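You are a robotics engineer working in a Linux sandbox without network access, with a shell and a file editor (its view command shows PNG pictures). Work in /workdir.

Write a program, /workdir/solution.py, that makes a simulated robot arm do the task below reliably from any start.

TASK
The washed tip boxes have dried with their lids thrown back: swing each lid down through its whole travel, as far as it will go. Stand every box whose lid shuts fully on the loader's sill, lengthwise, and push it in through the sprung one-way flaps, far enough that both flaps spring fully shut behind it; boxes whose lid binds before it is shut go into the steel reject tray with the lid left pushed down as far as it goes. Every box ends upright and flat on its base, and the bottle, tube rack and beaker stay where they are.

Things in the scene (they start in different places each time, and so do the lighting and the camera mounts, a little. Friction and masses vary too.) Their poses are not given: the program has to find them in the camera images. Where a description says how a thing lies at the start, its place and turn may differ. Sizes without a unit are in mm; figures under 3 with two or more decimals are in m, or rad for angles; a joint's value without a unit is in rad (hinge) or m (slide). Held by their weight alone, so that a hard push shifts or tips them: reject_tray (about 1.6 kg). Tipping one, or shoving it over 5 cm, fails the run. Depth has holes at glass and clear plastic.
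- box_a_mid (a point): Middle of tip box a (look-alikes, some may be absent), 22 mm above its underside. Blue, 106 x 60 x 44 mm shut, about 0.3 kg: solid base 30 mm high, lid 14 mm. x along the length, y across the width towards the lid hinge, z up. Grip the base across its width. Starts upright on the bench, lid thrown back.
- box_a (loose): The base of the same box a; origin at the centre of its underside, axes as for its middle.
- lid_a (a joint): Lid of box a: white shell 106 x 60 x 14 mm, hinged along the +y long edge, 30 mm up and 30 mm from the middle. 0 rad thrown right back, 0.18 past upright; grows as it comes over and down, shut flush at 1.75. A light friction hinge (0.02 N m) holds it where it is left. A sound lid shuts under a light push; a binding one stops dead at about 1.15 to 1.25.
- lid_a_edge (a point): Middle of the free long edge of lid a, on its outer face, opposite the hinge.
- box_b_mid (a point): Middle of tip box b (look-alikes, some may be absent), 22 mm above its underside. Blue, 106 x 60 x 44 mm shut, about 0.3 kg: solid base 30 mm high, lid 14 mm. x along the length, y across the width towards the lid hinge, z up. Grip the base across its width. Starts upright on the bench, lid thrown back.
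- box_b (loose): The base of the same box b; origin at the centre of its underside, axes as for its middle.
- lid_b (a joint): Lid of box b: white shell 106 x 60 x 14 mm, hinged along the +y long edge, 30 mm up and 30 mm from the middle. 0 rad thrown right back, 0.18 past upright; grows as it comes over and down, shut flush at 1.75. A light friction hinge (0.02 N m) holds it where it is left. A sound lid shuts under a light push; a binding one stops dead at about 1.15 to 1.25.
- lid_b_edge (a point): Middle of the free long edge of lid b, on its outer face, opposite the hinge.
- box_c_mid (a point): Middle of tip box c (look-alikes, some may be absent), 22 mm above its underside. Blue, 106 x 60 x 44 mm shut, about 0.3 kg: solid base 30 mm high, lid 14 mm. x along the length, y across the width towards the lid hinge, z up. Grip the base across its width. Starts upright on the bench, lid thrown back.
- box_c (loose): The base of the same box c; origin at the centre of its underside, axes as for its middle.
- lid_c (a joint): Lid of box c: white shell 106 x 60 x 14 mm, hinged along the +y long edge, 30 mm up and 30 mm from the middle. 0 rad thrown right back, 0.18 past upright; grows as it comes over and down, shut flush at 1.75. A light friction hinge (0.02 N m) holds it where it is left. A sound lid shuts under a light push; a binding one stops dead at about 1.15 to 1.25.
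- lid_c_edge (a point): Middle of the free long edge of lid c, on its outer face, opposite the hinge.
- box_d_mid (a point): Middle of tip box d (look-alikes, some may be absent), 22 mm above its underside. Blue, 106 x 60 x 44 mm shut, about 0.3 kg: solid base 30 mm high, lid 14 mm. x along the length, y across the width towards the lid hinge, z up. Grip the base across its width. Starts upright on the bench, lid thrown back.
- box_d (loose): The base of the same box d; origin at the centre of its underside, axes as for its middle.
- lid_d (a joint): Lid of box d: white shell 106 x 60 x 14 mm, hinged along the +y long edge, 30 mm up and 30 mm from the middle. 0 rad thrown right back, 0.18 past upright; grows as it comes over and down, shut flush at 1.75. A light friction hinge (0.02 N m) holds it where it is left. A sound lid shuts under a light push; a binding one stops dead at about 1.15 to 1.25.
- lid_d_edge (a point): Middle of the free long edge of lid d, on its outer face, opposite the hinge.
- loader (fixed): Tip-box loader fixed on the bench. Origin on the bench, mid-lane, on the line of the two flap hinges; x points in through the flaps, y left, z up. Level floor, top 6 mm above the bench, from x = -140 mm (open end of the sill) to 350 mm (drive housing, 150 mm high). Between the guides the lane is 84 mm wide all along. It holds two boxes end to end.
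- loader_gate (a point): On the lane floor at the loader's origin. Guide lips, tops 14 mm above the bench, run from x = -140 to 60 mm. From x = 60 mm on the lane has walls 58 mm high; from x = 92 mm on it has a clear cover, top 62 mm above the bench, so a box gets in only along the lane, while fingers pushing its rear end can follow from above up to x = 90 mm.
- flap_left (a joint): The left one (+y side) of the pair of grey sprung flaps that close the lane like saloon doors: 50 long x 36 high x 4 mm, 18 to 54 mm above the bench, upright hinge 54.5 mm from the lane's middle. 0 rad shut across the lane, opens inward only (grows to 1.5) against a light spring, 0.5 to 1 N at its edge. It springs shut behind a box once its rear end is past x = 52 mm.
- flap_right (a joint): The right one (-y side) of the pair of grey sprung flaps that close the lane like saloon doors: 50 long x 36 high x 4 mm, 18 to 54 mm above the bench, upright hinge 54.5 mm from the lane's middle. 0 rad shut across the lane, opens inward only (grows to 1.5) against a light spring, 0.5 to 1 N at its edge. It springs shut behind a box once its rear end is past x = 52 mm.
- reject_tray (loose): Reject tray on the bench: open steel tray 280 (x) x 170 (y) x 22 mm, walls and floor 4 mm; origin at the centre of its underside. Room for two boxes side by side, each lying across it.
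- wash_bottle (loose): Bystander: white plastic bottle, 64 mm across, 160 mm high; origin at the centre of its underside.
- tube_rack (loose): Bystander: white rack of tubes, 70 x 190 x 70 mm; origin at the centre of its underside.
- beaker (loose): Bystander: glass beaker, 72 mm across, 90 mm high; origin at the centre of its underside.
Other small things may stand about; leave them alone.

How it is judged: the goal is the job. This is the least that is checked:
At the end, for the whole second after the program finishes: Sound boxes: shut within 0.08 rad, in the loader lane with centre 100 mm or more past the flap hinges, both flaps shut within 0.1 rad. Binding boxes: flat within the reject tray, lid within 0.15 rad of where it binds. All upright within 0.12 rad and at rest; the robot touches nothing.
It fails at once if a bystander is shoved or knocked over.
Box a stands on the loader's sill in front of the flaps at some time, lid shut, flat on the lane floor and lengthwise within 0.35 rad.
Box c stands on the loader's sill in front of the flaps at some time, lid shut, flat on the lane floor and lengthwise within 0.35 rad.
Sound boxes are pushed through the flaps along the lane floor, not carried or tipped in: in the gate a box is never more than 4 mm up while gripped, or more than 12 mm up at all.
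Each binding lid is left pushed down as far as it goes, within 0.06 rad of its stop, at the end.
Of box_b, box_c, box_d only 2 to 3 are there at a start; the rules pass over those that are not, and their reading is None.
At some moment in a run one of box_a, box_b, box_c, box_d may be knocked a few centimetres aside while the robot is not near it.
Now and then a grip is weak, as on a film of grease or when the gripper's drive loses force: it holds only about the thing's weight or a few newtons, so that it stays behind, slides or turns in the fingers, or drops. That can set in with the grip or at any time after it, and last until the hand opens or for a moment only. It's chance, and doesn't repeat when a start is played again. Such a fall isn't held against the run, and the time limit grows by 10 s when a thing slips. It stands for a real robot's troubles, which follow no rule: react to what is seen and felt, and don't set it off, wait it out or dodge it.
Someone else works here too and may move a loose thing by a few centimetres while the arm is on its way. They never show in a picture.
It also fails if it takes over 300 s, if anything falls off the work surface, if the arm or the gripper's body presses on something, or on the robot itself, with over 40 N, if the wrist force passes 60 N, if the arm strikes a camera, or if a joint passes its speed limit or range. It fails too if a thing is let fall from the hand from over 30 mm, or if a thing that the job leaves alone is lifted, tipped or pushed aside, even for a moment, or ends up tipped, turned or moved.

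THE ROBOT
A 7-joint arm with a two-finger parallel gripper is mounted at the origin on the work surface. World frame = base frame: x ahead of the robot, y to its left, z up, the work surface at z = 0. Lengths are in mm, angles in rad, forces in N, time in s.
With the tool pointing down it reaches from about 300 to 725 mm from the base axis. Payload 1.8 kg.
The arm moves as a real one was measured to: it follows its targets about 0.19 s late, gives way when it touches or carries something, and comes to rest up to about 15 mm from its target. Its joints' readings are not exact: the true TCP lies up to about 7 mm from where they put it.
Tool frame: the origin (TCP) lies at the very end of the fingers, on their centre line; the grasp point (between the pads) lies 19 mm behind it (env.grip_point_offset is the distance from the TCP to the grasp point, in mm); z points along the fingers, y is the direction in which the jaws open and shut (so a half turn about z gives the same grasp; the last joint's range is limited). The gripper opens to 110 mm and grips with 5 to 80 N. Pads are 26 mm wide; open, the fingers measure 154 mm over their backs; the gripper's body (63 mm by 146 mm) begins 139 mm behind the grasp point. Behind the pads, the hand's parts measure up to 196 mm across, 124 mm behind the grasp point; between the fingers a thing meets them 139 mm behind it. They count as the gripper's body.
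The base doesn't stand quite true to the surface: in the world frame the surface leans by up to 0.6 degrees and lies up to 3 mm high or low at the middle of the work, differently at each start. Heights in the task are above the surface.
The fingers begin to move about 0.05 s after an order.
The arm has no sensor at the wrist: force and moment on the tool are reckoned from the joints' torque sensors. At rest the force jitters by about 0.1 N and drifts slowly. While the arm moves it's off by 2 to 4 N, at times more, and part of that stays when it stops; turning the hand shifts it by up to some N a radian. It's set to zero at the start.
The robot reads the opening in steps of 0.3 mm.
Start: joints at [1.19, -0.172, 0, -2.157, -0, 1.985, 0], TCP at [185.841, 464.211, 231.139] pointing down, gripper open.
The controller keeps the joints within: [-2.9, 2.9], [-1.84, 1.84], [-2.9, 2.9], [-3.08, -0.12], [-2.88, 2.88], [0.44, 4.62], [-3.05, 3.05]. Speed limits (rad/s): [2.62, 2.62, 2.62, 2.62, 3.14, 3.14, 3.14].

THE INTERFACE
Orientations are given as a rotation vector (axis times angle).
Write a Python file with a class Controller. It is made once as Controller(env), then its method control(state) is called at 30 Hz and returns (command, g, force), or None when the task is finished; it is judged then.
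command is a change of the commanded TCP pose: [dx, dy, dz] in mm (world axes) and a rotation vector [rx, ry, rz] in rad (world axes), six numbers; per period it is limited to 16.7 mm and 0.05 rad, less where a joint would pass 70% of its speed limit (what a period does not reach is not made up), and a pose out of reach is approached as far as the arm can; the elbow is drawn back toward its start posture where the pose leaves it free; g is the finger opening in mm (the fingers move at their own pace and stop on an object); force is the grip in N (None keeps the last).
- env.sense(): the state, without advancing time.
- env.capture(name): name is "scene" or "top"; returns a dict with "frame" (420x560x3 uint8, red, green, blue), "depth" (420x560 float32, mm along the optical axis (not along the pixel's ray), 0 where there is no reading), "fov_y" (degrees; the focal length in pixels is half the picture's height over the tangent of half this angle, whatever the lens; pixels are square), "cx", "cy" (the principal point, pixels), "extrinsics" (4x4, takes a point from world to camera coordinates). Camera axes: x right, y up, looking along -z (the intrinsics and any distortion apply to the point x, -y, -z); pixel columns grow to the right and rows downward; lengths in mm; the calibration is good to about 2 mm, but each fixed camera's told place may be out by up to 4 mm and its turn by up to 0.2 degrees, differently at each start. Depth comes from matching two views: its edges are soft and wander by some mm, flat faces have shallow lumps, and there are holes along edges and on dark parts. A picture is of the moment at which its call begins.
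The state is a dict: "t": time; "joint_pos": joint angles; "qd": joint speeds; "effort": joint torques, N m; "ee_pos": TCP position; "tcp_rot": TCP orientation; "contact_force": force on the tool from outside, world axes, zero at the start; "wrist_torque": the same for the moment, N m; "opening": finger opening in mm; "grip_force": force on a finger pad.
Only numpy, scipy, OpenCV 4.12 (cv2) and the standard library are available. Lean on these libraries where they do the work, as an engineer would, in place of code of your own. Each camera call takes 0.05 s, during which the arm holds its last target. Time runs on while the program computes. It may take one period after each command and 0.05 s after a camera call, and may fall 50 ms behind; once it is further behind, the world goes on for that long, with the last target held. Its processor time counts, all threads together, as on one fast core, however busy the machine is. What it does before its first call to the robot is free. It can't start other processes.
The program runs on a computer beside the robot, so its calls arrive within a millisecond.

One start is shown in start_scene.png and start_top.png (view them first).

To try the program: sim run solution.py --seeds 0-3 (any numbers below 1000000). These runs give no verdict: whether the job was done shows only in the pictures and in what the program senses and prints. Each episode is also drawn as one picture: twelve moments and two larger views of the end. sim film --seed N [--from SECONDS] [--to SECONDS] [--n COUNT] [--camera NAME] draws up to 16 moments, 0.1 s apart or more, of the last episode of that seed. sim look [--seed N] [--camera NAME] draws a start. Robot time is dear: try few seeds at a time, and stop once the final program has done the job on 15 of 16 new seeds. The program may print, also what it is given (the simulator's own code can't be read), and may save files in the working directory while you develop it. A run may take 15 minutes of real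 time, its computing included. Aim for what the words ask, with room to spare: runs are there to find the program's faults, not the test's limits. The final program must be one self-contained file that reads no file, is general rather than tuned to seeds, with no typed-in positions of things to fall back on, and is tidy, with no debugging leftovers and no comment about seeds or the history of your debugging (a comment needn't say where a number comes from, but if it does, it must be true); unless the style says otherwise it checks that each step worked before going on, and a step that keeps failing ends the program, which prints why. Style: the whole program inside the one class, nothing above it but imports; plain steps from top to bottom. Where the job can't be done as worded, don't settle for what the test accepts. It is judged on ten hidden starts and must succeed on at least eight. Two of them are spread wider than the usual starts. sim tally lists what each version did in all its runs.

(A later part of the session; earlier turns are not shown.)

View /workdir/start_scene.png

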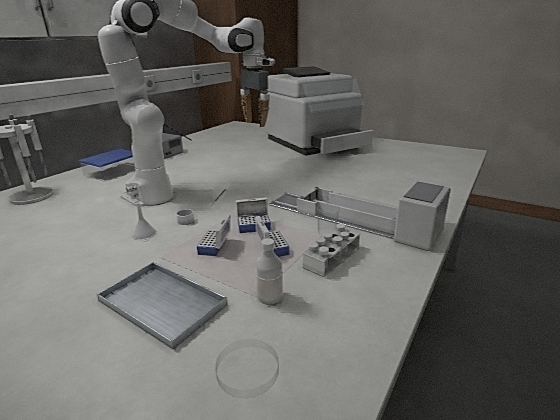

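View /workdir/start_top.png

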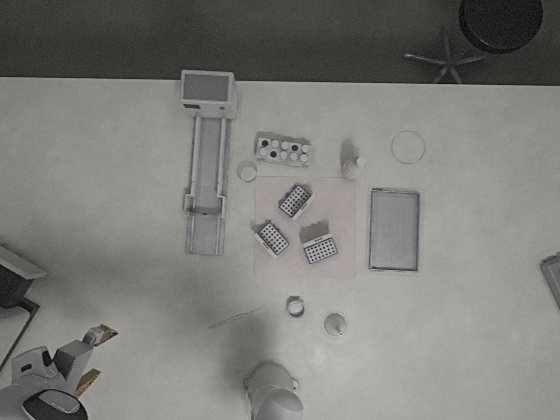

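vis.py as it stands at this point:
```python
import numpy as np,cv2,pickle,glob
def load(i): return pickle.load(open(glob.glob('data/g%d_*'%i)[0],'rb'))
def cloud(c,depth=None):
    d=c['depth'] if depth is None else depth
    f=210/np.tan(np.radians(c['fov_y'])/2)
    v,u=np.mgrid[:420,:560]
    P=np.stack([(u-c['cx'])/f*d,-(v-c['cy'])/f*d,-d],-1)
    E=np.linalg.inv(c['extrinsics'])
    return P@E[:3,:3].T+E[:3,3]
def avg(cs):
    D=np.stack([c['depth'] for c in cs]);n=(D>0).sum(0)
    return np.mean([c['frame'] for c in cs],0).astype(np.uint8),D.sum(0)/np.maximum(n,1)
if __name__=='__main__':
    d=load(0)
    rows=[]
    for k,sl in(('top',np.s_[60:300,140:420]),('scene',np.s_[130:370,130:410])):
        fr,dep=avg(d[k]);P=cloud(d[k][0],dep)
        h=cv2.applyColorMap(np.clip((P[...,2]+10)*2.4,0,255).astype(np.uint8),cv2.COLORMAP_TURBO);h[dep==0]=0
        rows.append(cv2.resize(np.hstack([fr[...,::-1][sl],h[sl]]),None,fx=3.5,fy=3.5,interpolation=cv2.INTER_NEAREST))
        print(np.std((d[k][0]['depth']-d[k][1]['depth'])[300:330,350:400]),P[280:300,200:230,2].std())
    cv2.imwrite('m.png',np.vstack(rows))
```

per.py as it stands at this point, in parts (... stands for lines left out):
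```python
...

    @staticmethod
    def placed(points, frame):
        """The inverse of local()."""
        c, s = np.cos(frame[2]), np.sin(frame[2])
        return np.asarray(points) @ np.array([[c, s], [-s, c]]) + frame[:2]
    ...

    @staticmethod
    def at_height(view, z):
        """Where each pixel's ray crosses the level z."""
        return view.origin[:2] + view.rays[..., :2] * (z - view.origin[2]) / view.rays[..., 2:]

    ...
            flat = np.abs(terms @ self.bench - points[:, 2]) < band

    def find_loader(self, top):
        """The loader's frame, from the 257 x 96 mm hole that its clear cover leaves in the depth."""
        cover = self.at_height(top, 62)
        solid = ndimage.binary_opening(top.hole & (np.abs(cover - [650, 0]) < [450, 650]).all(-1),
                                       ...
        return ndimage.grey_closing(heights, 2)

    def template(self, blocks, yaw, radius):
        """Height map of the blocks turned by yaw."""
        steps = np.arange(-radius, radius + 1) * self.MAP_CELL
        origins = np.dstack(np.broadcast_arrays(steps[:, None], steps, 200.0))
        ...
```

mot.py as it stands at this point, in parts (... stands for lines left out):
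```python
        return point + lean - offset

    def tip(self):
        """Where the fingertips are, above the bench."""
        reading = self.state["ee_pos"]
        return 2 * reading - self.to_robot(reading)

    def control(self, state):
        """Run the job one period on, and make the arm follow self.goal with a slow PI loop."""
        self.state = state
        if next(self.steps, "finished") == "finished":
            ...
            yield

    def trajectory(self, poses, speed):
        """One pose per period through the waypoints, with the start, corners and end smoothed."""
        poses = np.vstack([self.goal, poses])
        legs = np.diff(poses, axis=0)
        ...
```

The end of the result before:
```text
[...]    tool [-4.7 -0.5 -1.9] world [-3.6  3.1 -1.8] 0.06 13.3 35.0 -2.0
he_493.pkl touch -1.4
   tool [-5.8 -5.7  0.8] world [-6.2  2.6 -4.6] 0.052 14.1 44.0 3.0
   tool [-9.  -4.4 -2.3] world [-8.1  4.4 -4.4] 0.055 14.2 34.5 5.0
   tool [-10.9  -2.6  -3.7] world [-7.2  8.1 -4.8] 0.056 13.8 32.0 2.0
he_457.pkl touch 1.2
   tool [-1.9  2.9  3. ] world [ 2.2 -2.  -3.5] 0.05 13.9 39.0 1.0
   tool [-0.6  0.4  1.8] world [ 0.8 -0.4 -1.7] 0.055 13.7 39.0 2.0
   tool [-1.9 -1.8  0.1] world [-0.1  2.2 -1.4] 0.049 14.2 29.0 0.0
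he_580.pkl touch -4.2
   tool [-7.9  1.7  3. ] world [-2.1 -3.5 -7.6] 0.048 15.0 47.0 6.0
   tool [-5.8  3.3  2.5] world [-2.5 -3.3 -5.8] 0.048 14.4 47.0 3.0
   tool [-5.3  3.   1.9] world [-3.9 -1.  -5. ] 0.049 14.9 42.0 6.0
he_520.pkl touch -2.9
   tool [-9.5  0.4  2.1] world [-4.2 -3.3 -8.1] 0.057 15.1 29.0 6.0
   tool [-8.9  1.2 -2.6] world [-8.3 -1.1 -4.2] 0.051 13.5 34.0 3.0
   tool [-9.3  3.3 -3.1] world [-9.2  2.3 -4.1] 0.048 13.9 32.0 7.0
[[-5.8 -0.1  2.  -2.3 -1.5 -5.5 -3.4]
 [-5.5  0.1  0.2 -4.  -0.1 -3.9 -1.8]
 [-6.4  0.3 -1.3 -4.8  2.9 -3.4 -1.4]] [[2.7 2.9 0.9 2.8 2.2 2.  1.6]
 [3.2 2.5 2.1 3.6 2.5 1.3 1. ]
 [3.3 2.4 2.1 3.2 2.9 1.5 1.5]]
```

```bash
cd /workdir; cat > solution.py <<'E'
from collections import Counter, deque
from itertools import product
from types import SimpleNamespace

import cv2
import numpy as np
from scipy import ndimage
from scipy.optimize import least_squares, linear_sum_assignment
from scipy.spatial.distance import cdist
from scipy.spatial.transform import Rotation


class Controller:
    """Shuts the tip boxes' lids, loads the sound boxes and puts the binding ones in the tray.

    The job is a loop: park the arm, look, do the one step that is due. So each look checks the
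    step before it, and a slip or a moved box only means that a step comes up again.

    Lengths are mm in the top camera's world, with heights above the bench. A frame is
    (x, y, yaw), a pose of the fingertips (x, y, z, yaw, pitch). A lid's angle is 0 when shut.
    Methods that take time are generators which yield once per control period.
    """

    RATE = 30
    LAG = 6                       # periods by which the arm follows its target
    GRIP = 30.0                   # N
    TRIES = 5                     # of one step on one box
    SILL, TRAY_FLOOR = 6.0, 4.0   # heights that a box may stand at
    PARK = (270.0, 0.0, 250.0)    # here the arm hides none of the work from the cameras
    REACH = 760.0
    MAP_CORNER, MAP_CELL, MAP_SIZE = np.array([170.0, -700.0]), 4.0, (175, 330)

    class Stop(Exception):
        """The job cannot go on; the message says why."""

    def __init__(self, env):
        self.env = env
        self.make_templates()
        self.bench = np.zeros(3)          # the bench's plane: z = bench . (x, y, 1)
        self.offsets = np.zeros((1, 4))   # rows of azimuth and seen less read fingertip position
        self.boxes, self.top, self.tray = [], None, None
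        self.state = env.sense()
        self.sent = self.state["ee_pos"], Rotation.from_rotvec(self.state["tcp_rot"])
        self.goal = np.append(self.sent[0], [self.sent[1].as_euler("xyz")[2], 0])
        self.recent_goals = deque([self.goal] * self.LAG, self.LAG)
        self.trims = deque([np.zeros(6)], 2 * self.LAG)
        self.error = np.zeros(6)
        self.opening = 0.0
        self.steps = self.run()

    # ------------------------------------------------------------------ the job

    def run(self):
        try:
            yield from self.job()
            print("Done: the sound boxes are in the loader, the binding ones in the tray.")
        except self.Stop as reason:
            print("Stopped:", reason)

    def job(self):
        self.find_bench()
        self.look()
        yield from self.calibrate_hand()
        while True:
            yield from self.park()
            self.look()
            step, box, plan = self.next_step()
            if step is None:
                return
            box.tries[step.__name__] += 1
            if box.tries[step.__name__] > self.TRIES + (step == self.press_lid):
                raise self.Stop(f"{step.__name__} keeps failing on the box at {box.frame[:2].round()}")
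            yield from step(box, plan)

    def next_step(self):
        """What is due: a box on the sill goes in, then all lids come down, then boxes are carried."""
        boxes = [box for box in self.boxes if box.seen]
        for box in self.boxes:
            if box.pushed or box.seen and box.stop == "shut" and self.on_sill(box):
                return self.push_in, box, None
        lids = [(self.press_lid, box, self.plan_press(box)) for box in boxes if box.stop is None]
        for step in sorted(lids, key=lambda step: -step[2].room):
            if step[2].room > 3:
                return step
        grips = [(self.carry, box, self.plan_grip(box)) for box in boxes
                 if box.stop == "shut" or box.stop == "binds" and not self.in_tray(box)]
        steps = [step for step in grips + lids if step[2].room > -1]
        if steps:
            return max(steps, key=lambda step: min(step[2].room, 6) - self.way_to_go(step[1]) / 200)
        if grips or lids:
            raise self.Stop("there is no room for the fingers beside the boxes that are left")
        if len(boxes) < len(self.boxes):
            raise self.Stop("a box is no longer to be seen standing upright")
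        return None, None, None

    def press_lid(self, box, plan):
        """Sweep the lid over with the side of the shut fingers, then press it down until it stops."""
        if not (yield from self.approach(plan.start, 0, box.floor + 108)):
            return
        if (yield from self.move([plan.start], 70, touch=5)):
            return
        yield from self.settle()
        yield from self.move([plan.over], 55)
        if (yield from self.move([plan.down], 30, touch=6)):
            box.stop = "shut" if self.goal[2] - box.floor < 54 else "binds"
        yield from self.rise(box.floor + 85, 90)

    def carry(self, box, plan):
        """Grip the base across its width and stand the box on the sill or in the tray."""
        width = self.width(box)
        target = self.destination(box, plan)
        route = self.plan_route(box, plan, target)
        if not (yield from self.approach(plan.pose, plan.opening, box.floor + 90)):
            return
        if (yield from self.move([plan.pose], 60, touch=5)):
            return
        yield from self.settle()
        yield from self.fingers(0)
        gripped = self.state["opening"]
        if abs(gripped - width) > 5:
            yield from self.fingers(plan.opening)
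            return

        def slipped():
            return abs(self.state["opening"] - gripped) > 4

        lost = (yield from self.move(route[:1], 90, until=slipped)) \
            or (yield from self.move(route[1:], 170, until=slipped))
        if not lost and box.stop == "binds":
            yield from self.follow_tray(slipped)
        if not slipped():
            yield from self.settle()
        if self.state["opening"] > 10:
            down = self.goal.copy()
            down[2] = plan.grip[2] - 8
            yield from self.move([down], 35, touch=5.5, until=lambda: self.state["opening"] < 10)
        if slipped() or box.stop == "binds":
            box.stop = None
        box.frame = np.append(self.goal[:2], box.frame[2])
        yield from self.fingers(width + 20)
        yield from self.rise(90, 110)

    def follow_tray(self, slipped):
        """Before the box comes down, make up for any shift of the tray since the last look."""
        top = self.view("top", 2)
        tray = self.find_tray(top, self.height_map(top))
        if tray is not None and np.linalg.norm(tray[:2] - self.tray[:2]) > 6:
            turn = (tray[2] - self.tray[2] + np.pi / 2) % np.pi - np.pi / 2
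            pose = self.goal.copy()
            pose[:2] = self.placed(self.local(pose, self.tray), np.append(tray[:2], self.tray[2] + turn))
            pose[3] += turn
            yield from self.move([pose], 80, until=slipped)

    def push_in(self, box, plan):
        """Push the box's rear end along the lane until it is well past the flaps' sweep."""
        rear = self.rear_in_lane()
        if rear is None:
            raise self.Stop("the flaps are not shut, and no box is seen to hold them")
        yaw = self.jaw_yaw(self.loader[2], self.loader)
        start, end = (np.append(self.placed([x, 0], self.loader), [23, yaw, 0]) for x in (rear - 28, 61))
        if not (yield from self.approach(start, 20, 80)):
            return
        if (yield from self.move([start], 70, touch=5)):
            return
        yield from self.settle()
        box.pushed = True
        yield from self.move([end], 65, until=lambda: np.linalg.norm(self.error[:3]) > 14)
        yield from self.settle()
        back = self.goal.copy()
        back[:2] -= 6 * np.array([np.cos(self.loader[2]), np.sin(self.loader[2])])
        back[2] = 85
        yield from self.move([back], 90)

    # ------------------------------------------------------------------ where things are

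    @staticmethod
    def local(points, frame):
        """The x, y of points, as seen from a frame."""
        c, s = np.cos(frame[2]), np.sin(frame[2])
        return (np.asarray(points)[..., :2] - frame[:2]) @ np.array([[c, -s], [s, c]])

    @staticmethod
    def placed(points, frame):
        """The inverse of local()."""
        c, s = np.cos(frame[2]), np.sin(frame[2])
        return np.asarray(points) @ np.array([[c, s], [-s, c]]) + frame[:2]

    def corners(self, box, frame):
        return self.local(self.placed(list(product((-53, 53), (-30, 30))), box.frame), frame)

    def on_sill(self, box):
        return (np.abs(self.corners(box, self.loader) - [-76, 0]) < [78, 43]).all()

    def in_tray(self, box):
        return (np.abs(self.corners(box, self.tray)) < [135, 80]).all()

    def floor_under(self, point):
        if (np.abs(self.local(point, self.loader) - [105, 0]) < [245, 60]).all():
            return self.SILL
        return self.TRAY_FLOOR * (np.abs(self.local(point, self.tray)) < [140, 85]).all()

    def way_to_go(self, box):
        return np.linalg.norm(box.frame[:2] - (self.loader if box.stop == "shut" else self.tray)[:2])

    @staticmethod
    def width(box):
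        """What the jaws meet: the back of a binding lid stands out beyond the base."""
        return 67.0 if box.stop == "binds" else 60.0

    def lane_points(self):
        points = self.top.points[self.top.valid]
        points[:, :2] = self.local(points, self.loader)
        return points[(np.abs(points[:, :2] - [-55, 0]) < [145, 26]).all(1)]

    def rear_in_lane(self):
        """How far along the lane the rear end of the hindmost box is."""
        x, _, z = self.lane_points().T
        x = x[(z > 36) & (np.abs(x) > 8)]
        return np.percentile(x, 2) if len(x) > 20 else None

    def gate_is_clear(self):
        """Both flaps lie across the lane, and a box stands beyond their sweep."""
        x, y, z = self.lane_points().T
        flaps = [np.sum((np.abs(x) < 7) & (side * y > 6) & (z > 22)) for side in (1, -1)]
        rear = self.rear_in_lane()
        return min(flaps) >= 4 and rear is not None and rear > 55

    # ------------------------------------------------------------------ planning

    def obstacles(self, box, centre, radius):
        """Points of everything but the box that stands within radius of centre."""
        own = ndimage.binary_dilation(box.pixels, iterations=3)
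        points = self.top.points[self.top.valid & ~own & (self.top.points[..., 2] > 10)]
        points = np.vstack([points, self.glass])
        return points[np.linalg.norm(points[:, :2] - centre[:2], axis=1) < radius]

    def hand_room(self, points, pose, opening):
        """Least sideways gap between the points and the hand, whose fingers are wedges."""
        tool = (points - pose[:3]) @ self.attitude(*pose[3:]).as_matrix()
        up = -tool[:, 2]
        half_y = opening / 2 + np.clip(2 + 0.5 * up, 2, 43)
        half = np.where(up[:, None] > 135, [32, max(73, opening / 2 + 43)],
                        np.column_stack([np.full(len(up), 13), half_y]))
        return self.gap(np.abs(tool[:, :2]) - half, up > -6)

    @staticmethod
    def gap(beyond, counted):
        """Least distance from a rectangle, given how far points lie beyond its sides."""
        beyond = beyond[counted]
        distance = np.linalg.norm(np.maximum(beyond, 0), axis=1) + np.minimum(beyond.max(1), 0)
        return distance.min(initial=50)

    @staticmethod
    def jaw_yaw(yaw, place, near=None):
        """Of yaw and its half turns, the one nearest to near that suits the last joint at place."""
        azimuth = np.arctan2(place[1], place[0])
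        options = yaw + np.pi * np.arange(-4, 5)
        options = options[np.abs(options - azimuth) < 2.3]
        return options[np.argmin(np.abs(options - (azimuth if near is None else near)))]

    def plan_press(self, box):
        """The fingers' leading corner starts behind the lid, stops short of where a lid may bind,
        and then goes almost straight down, so that a binding box is neither dragged nor tipped."""
        points = self.obstacles(box, box.frame, 250)
        yaw = self.jaw_yaw(box.frame[2] + np.pi / 2, box.frame)
        behind = 40 + 14 * np.sin(box.lid) - min(40 * np.cos(box.lid), 60 * np.cos(box.lid))
        path = [(behind, 72), (5, 72), (-3, 32)] if box.lid > 0.75 else [(2, 80), (2, 78), (-3, 32)]
        plans = []
        for shift, closer in product((0, -12, 12, -24, 24, -36, 36), (0, 4)):
            start, over, down = poses = [
                np.append(self.placed([shift, y + 13 - closer * (y == behind)], box.frame),
                          [box.floor + z, yaw, 0]) for y, z in path]
            room = min(self.hand_room(points, pose, 0) for pose in poses)
            plans.append(SimpleNamespace(start=start, over=over, down=down, room=room,
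                                         merit=min(room, 12) - abs(shift) / 12 - 0.8 * closer))
        return max(plans, key=lambda plan: plan.merit)

    def plan_grip(self, box):
        """Grip at the middle if there is room; else off the middle, higher, narrower or leaning."""
        points = self.obstacles(box, box.frame, 250)
        yaw = self.jaw_yaw(box.frame[2], box.frame)
        width = self.width(box)
        plans = []
        for shift, height, slack, pitch in product((0, -10, 10, -20, 20, -30, 30), (12, 19),
                                                   (22, 13), (0, -0.3, 0.3)):
            grip = np.array([shift, (width - 60) / 2, height])
            pose = np.append(self.placed(grip[:2], box.frame), [box.floor + height, yaw, pitch])
            room = min(self.hand_room(points, pose + [0, 0, up, 0, 0], width + slack) for up in (0, 40))
            cost = abs(shift) / 6 + (height - 12) / 3 + (22 - slack) / 3 + 14 * abs(pitch)
            plans.append(SimpleNamespace(pose=pose, grip=grip, opening=width + slack, room=room,
                                         merit=min(room, 9) - cost))
            if plans[0].room >= 9:
                break
        return max(plans, key=lambda plan: plan.merit)

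    def destination(self, box, plan):
        """The hand's pose with the box standing on the sill, or in the better end of the tray."""
        if box.stop == "shut":
            spots, floor = [np.append(self.placed([-72, 0], self.loader), self.loader[2])], self.SILL
        else:
            spots, floor = [np.append(self.placed(spot, self.tray), self.tray[2] + np.pi / 2)
                            for spot in product((-66, 66, -82, 82, 0), (0, -10, 10))], self.TRAY_FLOOR
        poses = []
        for rank, spot in enumerate(spots):
            yaw = self.jaw_yaw(spot[2], spot, near=plan.pose[3])
            frame = np.append(spot[:2], box.frame[2] + yaw - plan.pose[3])
            pose = np.append(self.placed(plan.grip[:2], frame), [floor + plan.grip[2], yaw, plan.pose[4]])
            points = self.obstacles(box, spot, 250)
            room = min(self.hand_room(points, pose, self.width(box) + 20),
                       self.gap(np.abs(self.local(points, frame)) - [53, 38], points[:, 2] > 26))
            distance = np.linalg.norm(pose[:2])
            merit = min(room, 10) - 2 * (rank // 6) - (rank % 3 > 0) - max(distance - self.REACH, 0)
            poses.append((merit - distance / 500, room, pose))
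        _, room, pose = max(poses, key=lambda option: option[0])
        if box.stop == "binds" and room < 0:
            raise self.Stop("there is no room left in the tray")
        return pose

    def plan_route(self, box, plan, target):
        """The lowest way to the target, round things rather than over them, in case the box drops.
        It leaves room below for the box to slide down in the fingers."""
        start = plan.pose
        middle = (start + target) / 2
        points = self.obstacles(box, middle, 600)[::2]
        across = np.array([start[1] - target[1], target[0] - start[0], 0, 0, 0])
        across /= max(np.linalg.norm(across), 1)
        routes = []
        for aside, share, turned in product((0, -50, 50, -100, 100, -160, 160), (0.5, 0.2, 0.8), (0.5, 0, 1)):
            via = start + share * (target - start) + aside * across
            via[3] = start[3] + turned * (target[3] - start[3])
            if 320 < np.linalg.norm(via[:2]) < self.REACH - 40:
                routes.append(np.array([start, via, target]))
        for height in (58, 82, 115, 130):
            tall = points[points[:, 2] > height - 35]
            for route in routes:
                route[:, 2] = height + plan.grip[2]
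                if self.route_is_free(box, plan, route, tall):
                    return route
        route = np.array([start, target])
        route[:, 2] = 200
        return route

    def route_is_free(self, box, plan, route, points):
        """Near its ends a route need have no more room than the ends themselves have."""
        def room(pose):
            frame = np.append(pose[:2], box.frame[2] + pose[3] - plan.pose[3])
            near = points[np.abs(points[:, :2] - pose[:2]).max(1) < 150]
            beyond = np.abs(self.local(near, frame) + [plan.grip[0], 0]) - [53, 36]
            return min(self.gap(beyond, slice(None)), self.hand_room(near, pose, 68))

        for end, via in ((route[0], route[1]), (route[2], route[1])):
            at_end = room(end)
            length = np.linalg.norm((via - end) * [1, 1, 0, 60, 0])
            for gone in np.append(np.arange(15, length, 15), length):
                if room(end + (via - end) * gone / max(length, 1)) < min(18, at_end - 1 + gone / 8):
                    return False
        return True

    def safe_height(self, a, b):
        """Height at which the empty hand may go straight from a to b."""
        line = np.linspace(a[:2], b[:2], 12)
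        tall = self.top.points[self.top.valid & (self.top.points[..., 2] > 90)]
        return tall[cdist(tall[:, :2], line).min(1) < 130, 2].max(initial=95) + 30

    # ------------------------------------------------------------------ seeing

    def look(self):
        """Find everything afresh, and compare it with what the last step should have done."""
        first = self.top is None
        top = self.view("top", 4)
        self.side = self.view("scene", 2)
        if first:
            self.loader = self.find_loader(top)
        else:
            hidden = top.arm & self.top.valid & (np.linalg.norm(self.top.points[..., :2], axis=-1) < 290)
            top.points[hidden], top.valid[hidden] = self.top.points[hidden], True
        self.top = top
        heights = self.height_map(top)
        self.tray = self.find_tray(top, heights)
        if self.tray is None:
            raise self.Stop("the reject tray is not to be seen")
        self.glass = self.find_glass(top)
        found = self.find_boxes(top, heights)
        if first:
            self.boxes = [SimpleNamespace(frame=box.frame, stop=None, pushed=False, tries=Counter())
                          for box in found]
            if not found:
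                raise self.Stop("no tip box is to be seen")
        if self.gate_is_clear():
            self.boxes = [box for box in self.boxes if not box.pushed]
        self.match_boxes(found[:len(self.boxes)])

    def match_boxes(self, found):
        """Carry what is known of each box over to its nearest sighting."""
        for box in self.boxes:
            box.seen = False
        if not found:
            return
        distances = cdist([box.frame[:2] for box in self.boxes], [box.frame[:2] for box in found])
        for old, new in zip(*linear_sum_assignment(distances ** 2)):
            box = self.boxes[old]
            vars(box).update(vars(found[new]), seen=True)
            if box.stop == "shut" and box.lid > 0.22 or box.stop == "binds" and abs(box.lid - 0.55) > 0.2:
                box.stop = None

    def view(self, camera, count):
        """Average some pictures and turn their depth into points above the bench."""
        shots = [self.env.capture(camera) for _ in range(count)]
        depths = np.stack([shot["depth"] for shot in shots])
        readings = (depths > 0).sum(0)
        depth = depths.sum(0) / np.maximum(readings, 1)
        shot = shots[0]
        row, col = np.indices(depth.shape)
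        focal = depth.shape[0] / 2 / np.tan(np.radians(shot["fov_y"]) / 2)
        pose = np.linalg.inv(shot["extrinsics"])
        pose[2] -= self.bench @ pose[[0, 1, 3]]
        rays = np.dstack([(col - shot["cx"]) / focal, (shot["cy"] - row) / focal,
                          -np.ones(depth.shape)]) @ pose[:3, :3].T
        points = pose[:3, 3] + rays * depth[..., None]
        hole = 2 * readings <= count
        arm = ndimage.binary_dilation(~hole & (points[..., 2] > 180), iterations=4)
        return SimpleNamespace(origin=pose[:3, 3], rays=rays, depth=depth, points=points, hole=hole,
                               arm=arm, valid=~hole & ~arm, colour=shot["frame"])

    @staticmethod
    def at_height(view, z):
        """Where each pixel's ray crosses the level z."""
        return view.origin[:2] + view.rays[..., :2] * (z - view.origin[2]) / view.rays[..., 2:]

    def something_moved(self, place):
        """Whether, near place, a camera now sees past where a thing stood at the last look."""
        for camera, before in (("scene", self.side), ("top", self.top)):
            now = self.view(camera, 1)
            watched = before.valid & now.valid & (before.points[..., 2] > 12) \
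                & (np.linalg.norm(before.points[..., :2] - place[:2], axis=-1) < 170)
            if np.sum(watched & (now.depth > ndimage.maximum_filter(before.depth, 3) + 14)) > 12:
                return True
        return False

    def find_bench(self):
        top = self.view("top", 4)
        points = top.points[top.valid]
        points = points[(np.abs(points - [520, 0, 0]) < [330, 520, 25]).all(1)]
        terms = np.column_stack([points[:, :2], np.ones(len(points))])
        flat = np.ones(len(points), bool)
        for band in (10, 5, 3, 3, 3):
            self.bench = np.linalg.lstsq(terms[flat], points[flat, 2], rcond=None)[0]
            flat = np.abs(terms @ self.bench - points[:, 2]) < band

    def find_loader(self, top):
        """The loader's frame, from the 257 x 96 mm hole that its clear cover leaves in the depth."""
        cover = self.at_height(top, 62)
        on_bench = (np.abs(cover - [650, 0]) < [450, 650]).all(-1)
        labels, count = ndimage.label(ndimage.binary_opening(top.hole & on_bench, np.ones((15, 15))))
        if not count:
            raise self.Stop("the loader is not to be seen")
        patch = cover[labels == 1 + np.argmax(np.bincount(labels.ravel())[1:])]
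        axis = np.linalg.eigh(np.cov(patch.T))[1][:, 1]
        guess = np.append(patch.mean(0), np.arctan2(axis[1], axis[0]))
        near = (np.abs(self.local(cover, guess)) < [180, 90]).all(-1)

        def mismatch(frame):
            inside = np.clip(([128.5, 48] - np.abs(self.local(cover[near], frame))) / 6 + 0.5, 0, 1)
            return inside.prod(1) - top.hole[near]

        fit = least_squares(mismatch, guess, x_scale=[1, 1, 0.01])
        if np.mean(np.abs(fit.fun)) > 0.15:
            raise self.Stop("the loader's cover does not look as it should")
        frame = fit.x
        points = top.points[top.valid]
        ahead, behind = (points[(np.abs(self.local(points, frame) - [x, 0]) < 35).all(1), 2].sum()
                         for x in (175, -175))
        if ahead < behind:   # the tall housing is at the inner end
            frame[2] += np.pi
        return np.append(self.placed([-220.5, 0], frame), np.angle(np.exp(1j * frame[2])))

    def find_glass(self, top):
        """Points for glassware, which shows only as holes: it is taken to be 90 mm high."""
        low, high = self.at_height(top, 0), self.at_height(top, 90)
        cover = (np.abs(self.local(self.at_height(top, 62), self.loader) - [220, 0]) < [140, 54]).all(-1)
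        holes = top.hole & ~top.arm & ~cover & (np.abs(low - [550, 0]) < [400, 700]).all(-1)
        labels, _ = ndimage.label(ndimage.binary_closing(holes, np.ones((3, 3))), np.ones((3, 3)))
        thick = np.unique(labels[ndimage.binary_erosion(holes, np.ones((3, 3)))])
        points = [np.empty((0, 3))]
        for label in thick[thick > 0]:
            hulls = [cv2.convexHull(level[labels == label].astype(np.float32)) for level in (low, high)]
            _, footprint = cv2.intersectConvexConvex(*hulls)
            if footprint is not None:
                ring = footprint[:, 0]
                ring = np.linspace(ring, np.roll(ring, 1, 0), 5).reshape(-1, 2)
                points.append(np.column_stack([ring, np.full(len(ring), 90)]))
        return np.vstack(points)

    @staticmethod
    def box_blocks(lid, floor=0.0):
        """A box as blocks: pivot, roll about the pivot, low corner, high corner."""
        return [((0, 0, floor), 0.0, (-53, -30, 0), (53, 30, 30.5)),
                ((0, 30, floor + 30), -lid, (-53, -60, 0), (53, 0, 14))]

    @staticmethod
    def tray_blocks():
        return [((0, 0, 0), 0.0, low, high) for low, high in (
            ((-140, -85, 0), (140, 85, 4)),
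            ((-140, -85, 0), (-136, 85, 22)), ((136, -85, 0), (140, 85, 22)),
            ((-140, -85, 0), (140, -81, 22)), ((-140, 81, 0), (140, 85, 22)))]

    @staticmethod
    def cast(origins, rays, frame, blocks):
        """Height at which each ray (a column) meets the blocks standing at frame; 0 if it misses."""
        yaw = Rotation.from_euler("z", -frame[2]).as_matrix()
        height = 0
        for pivot, roll, low, high in blocks:
            turn = Rotation.from_euler("x", -roll).as_matrix()
            start = turn @ (yaw @ (origins - np.c_[[frame[0], frame[1], 0]]) - np.c_[list(pivot)])
            along = turn @ yaw @ rays + 1e-9
            a, b = (np.c_[list(low)] - start) / along, (np.c_[list(high)] - start) / along
            enter, leave = np.minimum(a, b).max(0), np.maximum(a, b).min(0)
            height = np.maximum(height, (enter < leave) * (origins[2] + enter * rays[2]))
        return height

    def template(self, blocks, yaw, radius):
        """Height map of the blocks turned by yaw."""
        x, y = np.mgrid[-radius:radius + 1, -radius:radius + 1] * self.MAP_CELL
        origins = np.array([x.ravel(), y.ravel(), np.full(x.size, 200)])
        heights = self.cast(origins, np.c_[[0, 0, -1.0]], (0, 0, yaw), blocks)
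        return cv2.GaussianBlur(heights.reshape(x.shape).astype(np.float32), (0, 0), 0.9)

    def make_templates(self):
        self.tray_templates, self.box_templates = [], []
        for yaw in np.radians(np.arange(-90, 90, 4)):
            shape = self.template(self.tray_blocks(), yaw, 43)
            self.tray_templates.append((yaw, shape - ndimage.gaussian_filter(shape, 3)))
        for lid in (0.0, 0.55, 1.0, 1.35, 1.65):
            for yaw in np.radians(np.arange(0, 360 if lid else 180, 15)):
                shape = self.template(self.box_blocks(lid), yaw, 23)
                weight = ndimage.binary_dilation(shape > 10, iterations=3).astype(np.float32)
                self.box_templates.append((yaw, lid, shape, weight / weight.sum()))

    def height_map(self, top):
        points = top.points[top.valid]
        cells = np.round((points[:, :2] - self.MAP_CORNER) / self.MAP_CELL).astype(int)
        inside = ((cells >= 0) & (cells < self.MAP_SIZE)).all(1)
        heights = np.zeros(self.MAP_SIZE, np.float32)
        np.maximum.at(heights, tuple(cells[inside].T), points[inside, 2].astype(np.float32))
        return ndimage.grey_closing(heights, 2)

    def refine(self, top, valid, guess, blocks_of, radius):
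        """Fit a frame (and a lid angle) by drawing the model into the top view.
        Returns the fit, the pixels it covers and the mean misfit there."""
        near = np.abs(self.at_height(top, 35) - guess[:2]).max(-1) < radius
        window = ndimage.find_objects(near.astype(np.uint8))[0]
        rays = cv2.resize(top.rays[window], None, fx=2, fy=2)
        columns = np.ascontiguousarray(rays.reshape(-1, 3).T)
        seen, valid = top.points[window][..., 2], valid[window]
        unit = np.array([1.0, 1.0, 0.02, 0.02])[:len(guess)]

        def drawn(values):
            fine = self.cast(top.origin[:, None], columns, values, blocks_of(values)).reshape(rays.shape[:2])
            return cv2.GaussianBlur(cv2.resize(fine, seen.shape[::-1], interpolation=cv2.INTER_AREA),
                                    (0, 0), 0.7)

        def errors(change):
            error = (drawn(guess + unit * change) - seen)[valid]
            return error / (1 + (error / 15) ** 2) ** 0.25

        def slopes(change):
            return np.column_stack([errors(change + d) - errors(change - d) for d in np.eye(len(guess))]) / 2

        fit = least_squares(errors, np.zeros(len(guess)), slopes, method="lm", x_scale=1.0,
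                            max_nfev=12, ftol=2e-3)
        values = guess + unit * fit.x
        pixels = np.zeros(top.valid.shape, bool)
        pixels[window] = drawn(values) > 8
        misfit = np.abs(fit.fun[ndimage.binary_dilation(pixels[window])[valid]])
        return values, pixels, misfit.mean() if misfit.size > 100 else np.inf

    def find_tray(self, top, heights):
        low = np.where(ndimage.maximum_filter(heights, 5) < 28, heights, 2)
        matches = [cv2.minMaxLoc(cv2.filter2D(low, -1, shape)) for _, shape in self.tray_templates]
        best = np.argmax([match[1] for match in matches])
        guess = np.append(self.MAP_CORNER + self.MAP_CELL * np.array(matches[best][3][::-1]),
                          self.tray_templates[best][0])
        rim = top.valid & ~ndimage.binary_dilation(top.points[..., 2] > 28, iterations=2)
        frame, _, misfit = self.refine(top, rim, guess, lambda values: self.tray_blocks(), 170)
        return frame if misfit < 4.5 else None

    def find_boxes(self, top, heights):
        """All upright boxes, the best fitting first."""
        heights = np.minimum(heights, 100)
        errors = np.array([cv2.filter2D(heights ** 2, -1, weight) + np.sum(weight * shape ** 2)
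                           - 2 * cv2.filter2D(heights, -1, weight * shape)
                           for _, _, shape, weight in self.box_templates])
        best = errors.min(0)
        boxes = []
        for cell in np.argwhere((best == ndimage.minimum_filter(best, 17)) & (best < 20 ** 2)):
            guess = np.append(self.MAP_CORNER + self.MAP_CELL * cell,
                              self.box_templates[errors[:, cell[0], cell[1]].argmin()][:2])
            floor = self.floor_under(guess)
            fit, pixels, misfit = self.refine(top, top.valid, guess,
                                              lambda values: self.box_blocks(values[3], floor), 95)
            if misfit < (7 if fit[3] > 0.9 else 6) and -0.25 < fit[3] < 2:
                boxes.append(SimpleNamespace(frame=fit[:3], lid=fit[3], floor=floor, pixels=pixels,
                                             misfit=misfit))
        boxes.sort(key=lambda box: box.misfit)
        return [box for i, box in enumerate(boxes)
                if all(np.linalg.norm(box.frame[:2] - other.frame[:2]) > 50 for other in boxes[:i])]

    def calibrate_hand(self):
        """Show the shut fingers to the top camera on both sides of the work, to learn how far the
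        arm's readings are from the camera's."""
        offsets = []
        for azimuth in (0.5, -0.4):
            pose = [560 * np.cos(azimuth), 560 * np.sin(azimuth), 200, azimuth, -0.75]
            yield from self.move([pose], 300)
            yield from self.settle()
            for _ in range(self.TRIES):
                yield from self.wait(0.2)
                offset = self.finger_offset()
                if offset is not None:
                    break
            else:
                raise self.Stop("the top camera does not see the fingers where they should be")
            offsets.append(np.append(azimuth, offset))
        self.offsets = np.array(offsets[::-1])

    def finger_offset(self):
        """Seen less read fingertip position: depth gives the fingers' side, colour their outline."""
        top = self.view("top", 2)
        self.state = self.env.sense()
        axes = Rotation.from_rotvec(self.state["tcp_rot"]).as_matrix()
        points, origin = ((p - self.tip()) @ axes for p in (top.points, top.origin))
        rays = top.rays @ axes
        core = (np.abs(points - [10, 0, -60]) < [22, 12, 25]).all(-1)
        if core.sum() < 30:
            return None
        side = np.median(points[core, 0])
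        front, back = (origin + rays * (x - origin[0]) / rays[..., :1] for x in (side, side - 26))
        near = (np.abs(front[..., 1:] - [0, -30]) < [65, 55]).all(-1)
        orange = top.colour[..., 0].astype(float) - top.colour[..., 2]
        finger, ground = np.median(orange[core]), np.median(orange[near & (points[..., 0] < -40)])
        share = np.clip((orange[near] - ground) / max(finger - ground, 1), 0, 1)

        def mismatch(apex):
            inside = [np.minimum(1 + (apex[1] - p[:, 2]) / 2, 41) - np.abs(p[:, 1] - apex[0])
                      for p in (front[near], back[near])]
            return np.clip(np.max(inside, 0) / 8 + 0.5, 0, 1) - share

        fit = least_squares(mismatch, [0, 0])
        offset = axes @ np.append(side - 9.5, fit.x)   # the ribbed side reads 9.5 mm off the centre line
        return offset if np.mean(np.abs(fit.fun)) < 0.15 and np.linalg.norm(offset) < 22 else None

    # ------------------------------------------------------------------ moving

    def park(self):
        yield from self.rise(self.safe_height(self.goal, self.PARK), 250)
        self.opening = 0.0
        yield from self.move([[*self.PARK, np.clip(self.goal[3], -1.2, 1.2), 0]], 380)

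    def approach(self, pose, opening, height):
        """Go above the pose, down to height. True if things are still where they were seen."""
        self.opening = opening
        above, hover = pose.copy(), pose.copy()
        above[2], hover[2] = self.safe_height(self.goal, pose) + 15, height
        yield from self.move([above], 340)
        yield from self.move([hover], 140)
        yield from self.settle(3)
        return not self.something_moved(pose)

    def rise(self, height, speed):
        if height > self.goal[2]:
            yield from self.move([[*self.goal[:2], height, *self.goal[3:]]], speed)

    def fingers(self, opening):
        """Open or shut the jaws, and wait until they have stopped."""
        self.opening = opening
        readings = deque(maxlen=6)
        for _ in range(2 * self.RATE):
            yield
            readings.append(self.state["opening"])
            if len(readings) == readings.maxlen and np.ptp(readings) < 0.5:
                return

    def wait(self, seconds):
        for _ in range(round(seconds * self.RATE)):
            yield

    def settle(self, within=2.0):
        for _ in range(self.RATE):
            if np.linalg.norm(self.error[:3]) < within:
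                return
            yield

    def move(self, poses, speed, touch=None, until=lambda: False):
        """Follow the waypoints. Stops early, and returns True, when until() holds or the hand is
        pushed up with touch newtons."""
        forces = deque([self.state["contact_force"][2]] * 3, 3)
        unloaded = forces[0]
        path = self.trajectory(poses, speed)
        for self.goal in np.vstack([path, [path[-1]] * 3]):
            yield
            forces.append(self.state["contact_force"][2])
            if until() or touch and min(forces) - unloaded > touch:
                self.halt()
                return True
            if np.linalg.norm(self.state["contact_force"]) > 35:
                self.halt()
                yield from self.wait(0.5)
                raise self.Stop("the hand ran into something")
        return False

    def trajectory(self, poses, speed):
        """One pose per period through the waypoints, with the start, corners and end smoothed."""
        poses = np.vstack([self.goal, poses])
        legs = np.diff(poses, axis=0)
        times = np.maximum(np.linalg.norm(legs[:, :3], axis=1) / speed, np.abs(legs[:, 3:]).max(1) / 1.1)
        times = np.append(0, np.cumsum(times + 1e-6)) * self.RATE
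        window = np.hanning(10 + int(speed / 16))
        ticks = np.arange(2 - len(window), times[-1] + len(window))
        return np.column_stack([np.convolve(np.interp(ticks, times, column), window / window.sum(), "valid")
                                for column in poses.T])

    def halt(self):
        """Stay where the hand is, and take back what the loop wound up against an obstacle."""
        self.goal = np.append(self.tip(), self.goal[3:])
        self.recent_goals.extend([self.goal] * self.LAG)
        self.trims.append(self.trims[0])

    @staticmethod
    def attitude(yaw, pitch):
        """Fingers down, the pads' width along yaw, leaning by pitch about the jaw axis."""
        return Rotation.from_euler("xyz", [np.pi, pitch, yaw])

    def to_readings(self, point):
        """A point above the bench, in the arm's own readings."""
        azimuth = np.arctan2(point[1], point[0])
        offset = [np.interp(azimuth, self.offsets[:, 0], column) for column in self.offsets.T[1:]]
        return point + [0, 0, self.bench @ [point[0], point[1], 1]] - offset

    def tip(self):
        """Where the fingertips are, above the bench."""
        return 2 * self.state["ee_pos"] - self.to_readings(self.state["ee_pos"])

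    def control(self, state):
        """Run the job one period on, and make the arm follow self.goal with a slow PI loop."""
        self.state = state
        if next(self.steps, "finished") == "finished":
            return None
        due = self.recent_goals[0]
        self.recent_goals.append(self.goal)
        turn = self.attitude(*due[3:]) * Rotation.from_rotvec(state["tcp_rot"]).inv()
        self.error = np.append(self.to_readings(due[:3]) - state["ee_pos"], turn.as_rotvec())
        self.trims.append(self.trims[-1] + 2.5 * self.error / self.RATE)
        trim = self.trims[-1] + 0.35 * self.error
        position = self.to_readings(self.goal[:3]) + trim[:3]
        rotation = Rotation.from_rotvec(trim[3:]) * self.attitude(*self.goal[3:])
        command = np.append(position - self.sent[0], (rotation * self.sent[1].inv()).as_rotvec())
        self.sent = position, rotation
        return command, self.opening, self.GRIP
E
cat > dbg_tail.py <<'E'


Base = Controller
class Controller(Base):
    def __init__(s, env):
        np.set_printoptions(suppress=True, precision=2, linewidth=200)
        s.log = []; s.looks = []
        Base.__init__(s, env)
    def control(s, st):
        c = Base.control(s, st)
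        s.log.append(np.r_[st['t'], s.goal, s.tip(), st['contact_force'], st['opening'], st['grip_force'], st['joint_pos']])
        if c is None: s.dump()
        return c
    def dump(s):
        import pickle
        pickle.dump((np.array(s.log), s.looks, s.bench, s.loader), open('/workdir/logs/%d_%d.pkl' % tuple(np.round(s.loader[:2], -1)), 'wb'))
    def view(s, cam, n):
        v = Base.view(s, cam, n)
        if cam == 'top' and n == 4 and len(s.looks) < 28: s.looks.append((s.state['t'], v.depth.astype('f4'), v.hole, v.colour, v.origin, v.rays[[0,0,-1],[0,-1,0]]))
        return v
    def look(s):
        Base.look(s)
        print('%.1f LOOK' % s.state['t'], ' | '.join('%s l%.2f m%.1f %s%s' % (b.frame, b.lid, b.misfit, b.stop, '' if b.seen else ' UNSEEN') for b in s.boxes), 'rear', s.rear_in_lane() and round(s.rear_in_lane(), 1))
        if getattr(s, 'want', None) is not None:
            b, pose, grip = s.want; s.want = None
            e = s.local(b.frame, np.r_[pose[:2], b.frame[2]]) + grip[:2]
            w = s.placed([0, e[1]], np.r_[0, 0, b.frame[2]])
            print('   placed err box-frame', e, 'jaw dir err world', w, 'at', pose[:2].round())
    def calibrate_hand(s):
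        yield from Base.calibrate_hand(s)
        print('loader', s.loader, 'tray', s.tray, 'offsets', s.offsets.ravel())
    def something_moved(s, p):
        r = Base.something_moved(s, p)
        if r: print('   MOVED at %.1f' % s.state['t'])
        return r
    def halt(s):
        Base.halt(s); print('   halt %.1f' % s.state['t'], s.goal[:3], 'F', s.state['contact_force'], 'open %.1f' % s.state['opening'])
    def fingers(s, o):
        if o and getattr(s, 'cur', None): s.want = s.cur[0], np.r_[s.tip(), 0], s.cur[1].grip
        yield from Base.fingers(s, o)
        if not o: print('   grip %.1f' % s.state['opening'], s.error[:3])
    def plan_route(s, b, p, t):
        r = Base.plan_route(s, b, p, t); print('   route', r[:, :4].round(1).tolist()); return r
    def next_step(s):
        r = Base.next_step(s)
        if r[0]:
            print('  ->', r[0].__name__, r[1].frame[:2].round(), *(('room %.1f' % r[2].room, getattr(r[2], 'grip', ''), getattr(r[2], 'opening', ''), getattr(r[2], 'pose', [''] * 5)[4]) if r[2] else ()))
            s.cur = r[1:] if r[0].__name__ == 'carry' else None
        return r
E
mkdir -p logs; cat > go.sh <<'E'
cat solution.py dbg_tail.py > dbg.py; sim run dbg.py --seeds $1
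E
cat > tplan.py <<'E'
from vis import load
import solution,time,numpy as np,cv2
cv2.setNumThreads(1);np.set_printoptions(suppress=True,precision=1)
class Env:
    def __init__(s,d): s.d=d;s.i=0
    def capture(s,k): s.i+=1;return s.d[k][s.i%4]
    def sense(s): return s.d['st']
for i in range(16):
    c=solution.Controller(Env(load(i)));c.find_bench();t=time.process_time();c.look()
    print(i,'look %.2f'%(time.process_time()-t),len(c.glass),c.something_moved(np.array([550,-100])))
    for b in c.boxes:
        p=c.plan_press(b);o=[]
        for b.stop in('shut','binds'):
            t=time.process_time();g=c.plan_grip(b);r=c.plan_route(b,g,c.destination(b,g))
            o.append('%s room %.1f %s %d %.1f h%d t%.2f'%(b.stop,g.room,g.grip,g.opening,g.pose[4],r[0,2]-g.grip[2],time.process_time()-t))
        print('   ',b.frame,'press %.1f %.1f'%(p.room,p.merit),*o)
E
OMP_NUM_THREADS=1 python3 tplan.py
```

```text
0 look 2.14 245 False
    [ 423.5 -163.8    0.1] press 50.0 12.0 shut room 50.0 [ 0.  0. 12.] 82 0.0 h58 t0.20 binds room 50.0 [ 0.   3.5 12. ] 89 0.0 h58 t0.10
    [505.   36.    3.7] press 47.5 12.0 shut room 43.6 [ 0.  0. 12.] 82 0.0 h58 t0.13 binds room 36.6 [ 0.   3.5 12. ] 89 0.0 h130 t0.52
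    [ 678.1 -190.9    1.6] press 50.0 12.0 shut room 18.1 [ 0.  0. 12.] 82 0.0 h130 t0.32 binds room 18.1 [ 0.   3.5 12. ] 89 0.0 h58 t0.10
    [638.2 -82.    0.5] press 43.3 12.0 shut room 11.1 [10.  0. 12.] 82 0.0 h115 t0.42 binds room 11.1 [10.   3.5 12. ] 89 0.0 h130 t0.35
1 look 2.07 200 False
    [ 326.4 -305.1    4.5] press 50.0 12.0 shut room 50.0 [ 0.  0. 12.] 82 0.0 h130 t0.19 binds room 50.0 [ 0.   3.5 12. ] 89 0.0 h58 t0.06
    [ 623.6 -292.9    5.7] press 46.8 12.0 shut room 50.0 [ 0.  0. 12.] 82 0.0 h130 t0.27 binds room 50.0 [ 0.   3.5 12. ] 89 0.0 h58 t0.07
    [ 612.5 -139.5    0.5] press 50.0 12.0 shut room 31.2 [ 0.  0. 12.] 82 0.0 h58 t0.13 binds room 31.2 [ 0.   3.5 12. ] 89 0.0 h130 t0.22
    [ 422.5 -123.9    2.4] press 50.0 12.0 shut room 50.0 [ 0.  0. 12.] 82 0.0 h58 t0.03 binds room 50.0 [ 0.   3.5 12. ] 89 0.0 h58 t0.13
2 look 1.59 255 False
    [ 567.2 -110.     0.4] press 50.0 12.0 shut room 50.0 [ 0.  0. 12.] 82 0.0 h58 t0.25 binds room 50.0 [ 0.   3.5 12. ] 89 0.0 h58 t0.10
    [ 632.8 -261.9    4.1] press 17.4 9.0 shut room 9.1 [-30.   0.  12.] 82 0.0 h130 t0.54 binds room 8.5 [-10.    3.5  12. ] 89 0.3 h58 t0.14
    [ 385.3 -204.2    3.8] press 50.0 12.0 shut room 50.0 [ 0.  0. 12.] 82 0.0 h58 t0.14 binds room 50.0 [ 0.   3.5 12. ] 89 0.0 h58 t0.09
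3 look 1.70 190 False
    [ 477.  -241.3    0.7] press 50.0 12.0 shut room 50.0 [ 0.  0. 12.] 82 0.0 h82 t0.35 binds room 50.0 [ 0.   3.5 12. ] 89 0.0 h58 t0.08
    [503.5  -3.    2.9] press 50.0 12.0 shut room 50.0 [ 0.  0. 12.] 82 0.0 h58 t0.10 binds room 50.0 [ 0.   3.5 12. ] 89 0.0 h58 t0.21
    [650.8 -46.5   5.4] press 50.0 12.0 shut room 45.5 [ 0.  0. 12.] 82 0.0 h82 t0.24 binds room 45.5 [ 0.   3.5 12. ] 89 0.0 h58 t0.14
4 look 1.63 290 False
    [467.6 -61.6   0.8] press 50.0 12.0 shut room 50.0 [ 0.  0. 12.] 82 0.0 h58 t0.09 binds room 50.0 [ 0.   3.5 12. ] 89 0.0 h82 t0.32
    [ 434.1 -225.7    2.6] press 50.0 12.0 shut room 50.0 [ 0.  0. 12.] 82 0.0 h130 t0.41 binds room 50.0 [ 0.   3.5 12. ] 89 0.0 h58 t0.08
    [619.   58.7   5. ] press 23.2 12.0 shut room 19.8 [ 0.  0. 12.] 82 0.0 h58 t0.13 binds room 14.7 [ 0.   3.5 12. ] 89 0.0 h58 t0.26
5 look 1.46 260 False
    [570.4 -40.9   5.4] press 50.0 12.0 shut room 50.0 [ 0.  0. 12.] 82 0.0 h115 t0.20 binds room 50.0 [ 0.   3.5 12. ] 89 0.0 h58 t0.22
    [458.2  72.4   4.8] press 50.0 12.0 shut room 50.0 [ 0.  0. 12.] 82 0.0 h58 t0.06 binds room 50.0 [ 0.   3.5 12. ] 89 0.0 h82 t0.36
    [ 438.8 -227.8    2.2] press 50.0 12.0 shut room 50.0 [ 0.  0. 12.] 82 0.0 h82 t0.30 binds room 50.0 [ 0.   3.5 12. ] 89 0.0 h58 t0.08
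6 look 1.61 145 False
    [585.3 -53.6   2.7] press 50.0 12.0 shut room 50.0 [ 0.  0. 12.] 82 0.0 h115 t0.17 binds room 50.0 [ 0.   3.5 12. ] 89 0.0 h58 t0.07
    [499.2  67.    4.5] press 50.0 12.0 shut room 50.0 [ 0.  0. 12.] 82 0.0 h58 t0.09 binds room 50.0 [ 0.   3.5 12. ] 89 0.0 h130 t0.28
    [ 409.3 -163.7    4.6] press 50.0 12.0 shut room 50.0 [ 0.  0. 12.] 82 0.0 h58 t0.11 binds room 50.0 [ 0.   3.5 12. ] 89 0.0 h58 t0.06
7 look 1.43 300 False
    [ 528.4 -136.7    1.4] press 50.0 12.0 shut room 50.0 [ 0.  0. 12.] 82 0.0 h115 t0.36 binds room 50.0 [ 0.   3.5 12. ] 89 0.0 h58 t0.07
    [700.7  15.7   1.9] press 50.0 12.0 shut room 12.8 [-20.   0.  12.] 82 0.0 h82 t0.26 binds room 12.8 [-20.    3.5  12. ] 89 0.0 h58 t0.26
    [434.   65.9   3.1] press 50.0 12.0 shut room 50.0 [ 0.  0. 12.] 82 0.0 h58 t0.02 binds room 50.0 [ 0.   3.5 12. ] 89 0.0 h58 t0.10
8 look 1.51 115 False
    [ 419.5 -109.1    4.4] press 50.0 12.0 shut room 50.0 [ 0.  0. 12.] 82 0.0 h58 t0.02 binds room 50.0 [ 0.   3.5 12. ] 89 0.0 h58 t0.16
    [ 692.7 -190.     2.6] press 50.0 12.0 shut room 17.0 [ 0.  0. 12.] 82 0.0 h130 t0.32 binds room 17.0 [ 0.   3.5 12. ] 89 0.0 h58 t0.07
    [559.3 -10.5   3.6] press 50.0 12.0 shut room 50.0 [ 0.  0. 12.] 82 0.0 h58 t0.09 binds room 50.0 [ 0.   3.5 12. ] 89 0.0 h82 t0.16
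    [ 336.4 -310.5    1.7] press 50.0 12.0 shut room 50.0 [ 0.  0. 12.] 82 0.0 h82 t0.18 binds room 50.0 [ 0.   3.5 12. ] 89 0.0 h58 t0.06
9 look 1.62 115 False
    [501.4   0.3   3.2] press 50.0 12.0 shut room 50.0 [ 0.  0. 12.] 82 0.0 h58 t0.04 binds room 50.0 [ 0.   3.5 12. ] 89 0.0 h82 t0.31
    [ 374.6 -271.2    4.8] press 50.0 12.0 shut room 50.0 [ 0.  0. 12.] 82 0.0 h58 t0.19 binds room 50.0 [ 0.   3.5 12. ] 89 0.0 h58 t0.08
    [658.8 -83.7   2.5] press 50.0 12.0 shut room 46.7 [ 0.  0. 12.] 82 0.0 h115 t0.31 binds room 45.0 [ 0.   3.5 12. ] 89 0.0 h82 t0.16
    [ 608.6 -234.1    4.6] press 50.0 12.0 shut room 50.0 [ 0.  0. 12.] 82 0.0 h130 t0.40 binds room 50.0 [ 0.   3.5 12. ] 89 0.0 h58 t0.08
10 look 1.65 235 False
    [ 656.7 -147.4    0.5] press 50.0 12.0 shut room 50.0 [ 0.  0. 12.] 82 0.0 h130 t0.37 binds room 50.0 [ 0.   3.5 12. ] 89 0.0 h58 t0.07
    [686.1  65.3   1.9] press 50.0 12.0 shut room 12.6 [ 0.  0. 12.] 82 0.0 h82 t0.30 binds room 12.6 [ 0.   3.5 12. ] 89 0.0 h130 t0.39
    [ 404.6 -236.2   -0.1] press 50.0 12.0 shut room 50.0 [ 0.  0. 12.] 82 0.0 h82 t0.33 binds room 50.0 [ 0.   3.5 12. ] 89 0.0 h58 t0.08
    [436.8 -12.2   4.6] press 50.0 12.0 shut room 50.0 [ 0.  0. 12.] 82 0.0 h58 t0.11 binds room 50.0 [ 0.   3.5 12. ] 89 0.0 h130 t0.49
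11 look 1.84 145 False
    [ 503.7 -125.3    0.7] press 50.0 12.0 shut room 48.6 [ 0.  0. 12.] 82 0.0 h130 t0.34 binds room 43.4 [ 0.   3.5 12. ] 89 0.0 h58 t0.31
    [438.6  40.4   2.8] press 50.0 12.0 shut room 45.4 [ 0.  0. 12.] 82 0.0 h58 t0.10 binds room 45.4 [ 0.   3.5 12. ] 89 0.0 h130 t0.45
    [ 387.  -297.6    1.9] press 50.0 12.0 shut room 50.0 [ 0.  0. 12.] 82 0.0 h130 t0.49 binds room 50.0 [ 0.   3.5 12. ] 89 0.0 h58 t0.10
12 look 2.22 195 False
    [436.4  -5.5   3.9] press 50.0 12.0 shut room 50.0 [ 0.  0. 12.] 82 0.0 h58 t0.10 binds room 50.0 [ 0.   3.5 12. ] 89 0.0 h82 t0.29
    [619.1  21.2   1.4] press 50.0 12.0 shut room 49.3 [ 0.  0. 12.] 82 0.0 h115 t0.41 binds room 44.7 [ 0.   3.5 12. ] 89 0.0 h115 t0.46
    [ 484.3 -173.6    1.9] press 50.0 12.0 shut room 50.0 [ 0.  0. 12.] 82 0.0 h115 t0.32 binds room 50.0 [ 0.   3.5 12. ] 89 0.0 h58 t0.10
    [ 656.9 -118.2    3.5] press 50.0 12.0 shut room 40.0 [ 0.  0. 12.] 82 0.0 h130 t0.38 binds room 40.0 [ 0.   3.5 12. ] 89 0.0 h58 t0.17
13 look 2.05 120 False
    [467.4 -55.9   3.1] press 12.8 12.0 shut room 12.3 [ 0.  0. 12.] 82 0.0 h58 t0.13 binds room 8.8 [ 0.   3.5 19. ] 89 0.0 h82 t0.31
    [ 599.4 -157.9    4.4] press 50.0 12.0 shut room 30.8 [ 0.  0. 12.] 82 0.0 h130 t0.33 binds room 30.8 [ 0.   3.5 12. ] 89 0.0 h58 t0.14
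    [ 451.3 -211.7    0.5] press 42.3 12.0 shut room 43.3 [ 0.  0. 12.] 82 0.0 h130 t0.25 binds room 38.1 [ 0.   3.5 12. ] 89 0.0 h58 t0.10
    [680.6 -24.8   0.1] press 50.0 12.0 shut room 32.9 [ 0.  0. 12.] 82 0.0 h82 t0.44 binds room 32.9 [ 0.   3.5 12. ] 89 0.0 h130 t0.37
14 look 2.04 265 False
    [ 512.5 -114.8    4.4] press 50.0 12.0 shut room 50.0 [ 0.  0. 12.] 82 0.0 h115 t0.15 binds room 50.0 [ 0.   3.5 12. ] 89 0.0 h58 t0.10
    [458.6  11.    3.3] press 50.0 12.0 shut room 35.6 [ 0.  0. 12.] 82 0.0 h58 t0.11 binds room 29.5 [ 0.   3.5 12. ] 89 0.0 h58 t0.13
    [674.8  31.6   4.2] press 40.8 12.0 shut room 47.9 [ 0.  0. 12.] 82 0.0 h58 t0.12 binds room 40.9 [ 0.   3.5 12. ] 89 0.0 h58 t0.12
15 look 1.43 290 False
    [463.8  54.7   5.8] press 50.0 12.0 shut room 27.0 [ 0.  0. 12.] 82 0.0 h58 t0.06 binds room 20.1 [ 0.   3.5 12. ] 89 0.0 h58 t0.16
    [ 410.7 -248.5    1.7] press 50.0 12.0 shut room 50.0 [ 0.  0. 12.] 82 0.0 h115 t0.49 binds room 50.0 [ 0.   3.5 12. ] 89 0.0 h58 t0.07
    [ 699.  -107.3    1.1] press 50.0 12.0 shut room 39.7 [ 0.  0. 12.] 82 0.0 h115 t0.46 binds room 39.7 [ 0.   3.5 12. ] 89 0.0 h58 t0.07
```

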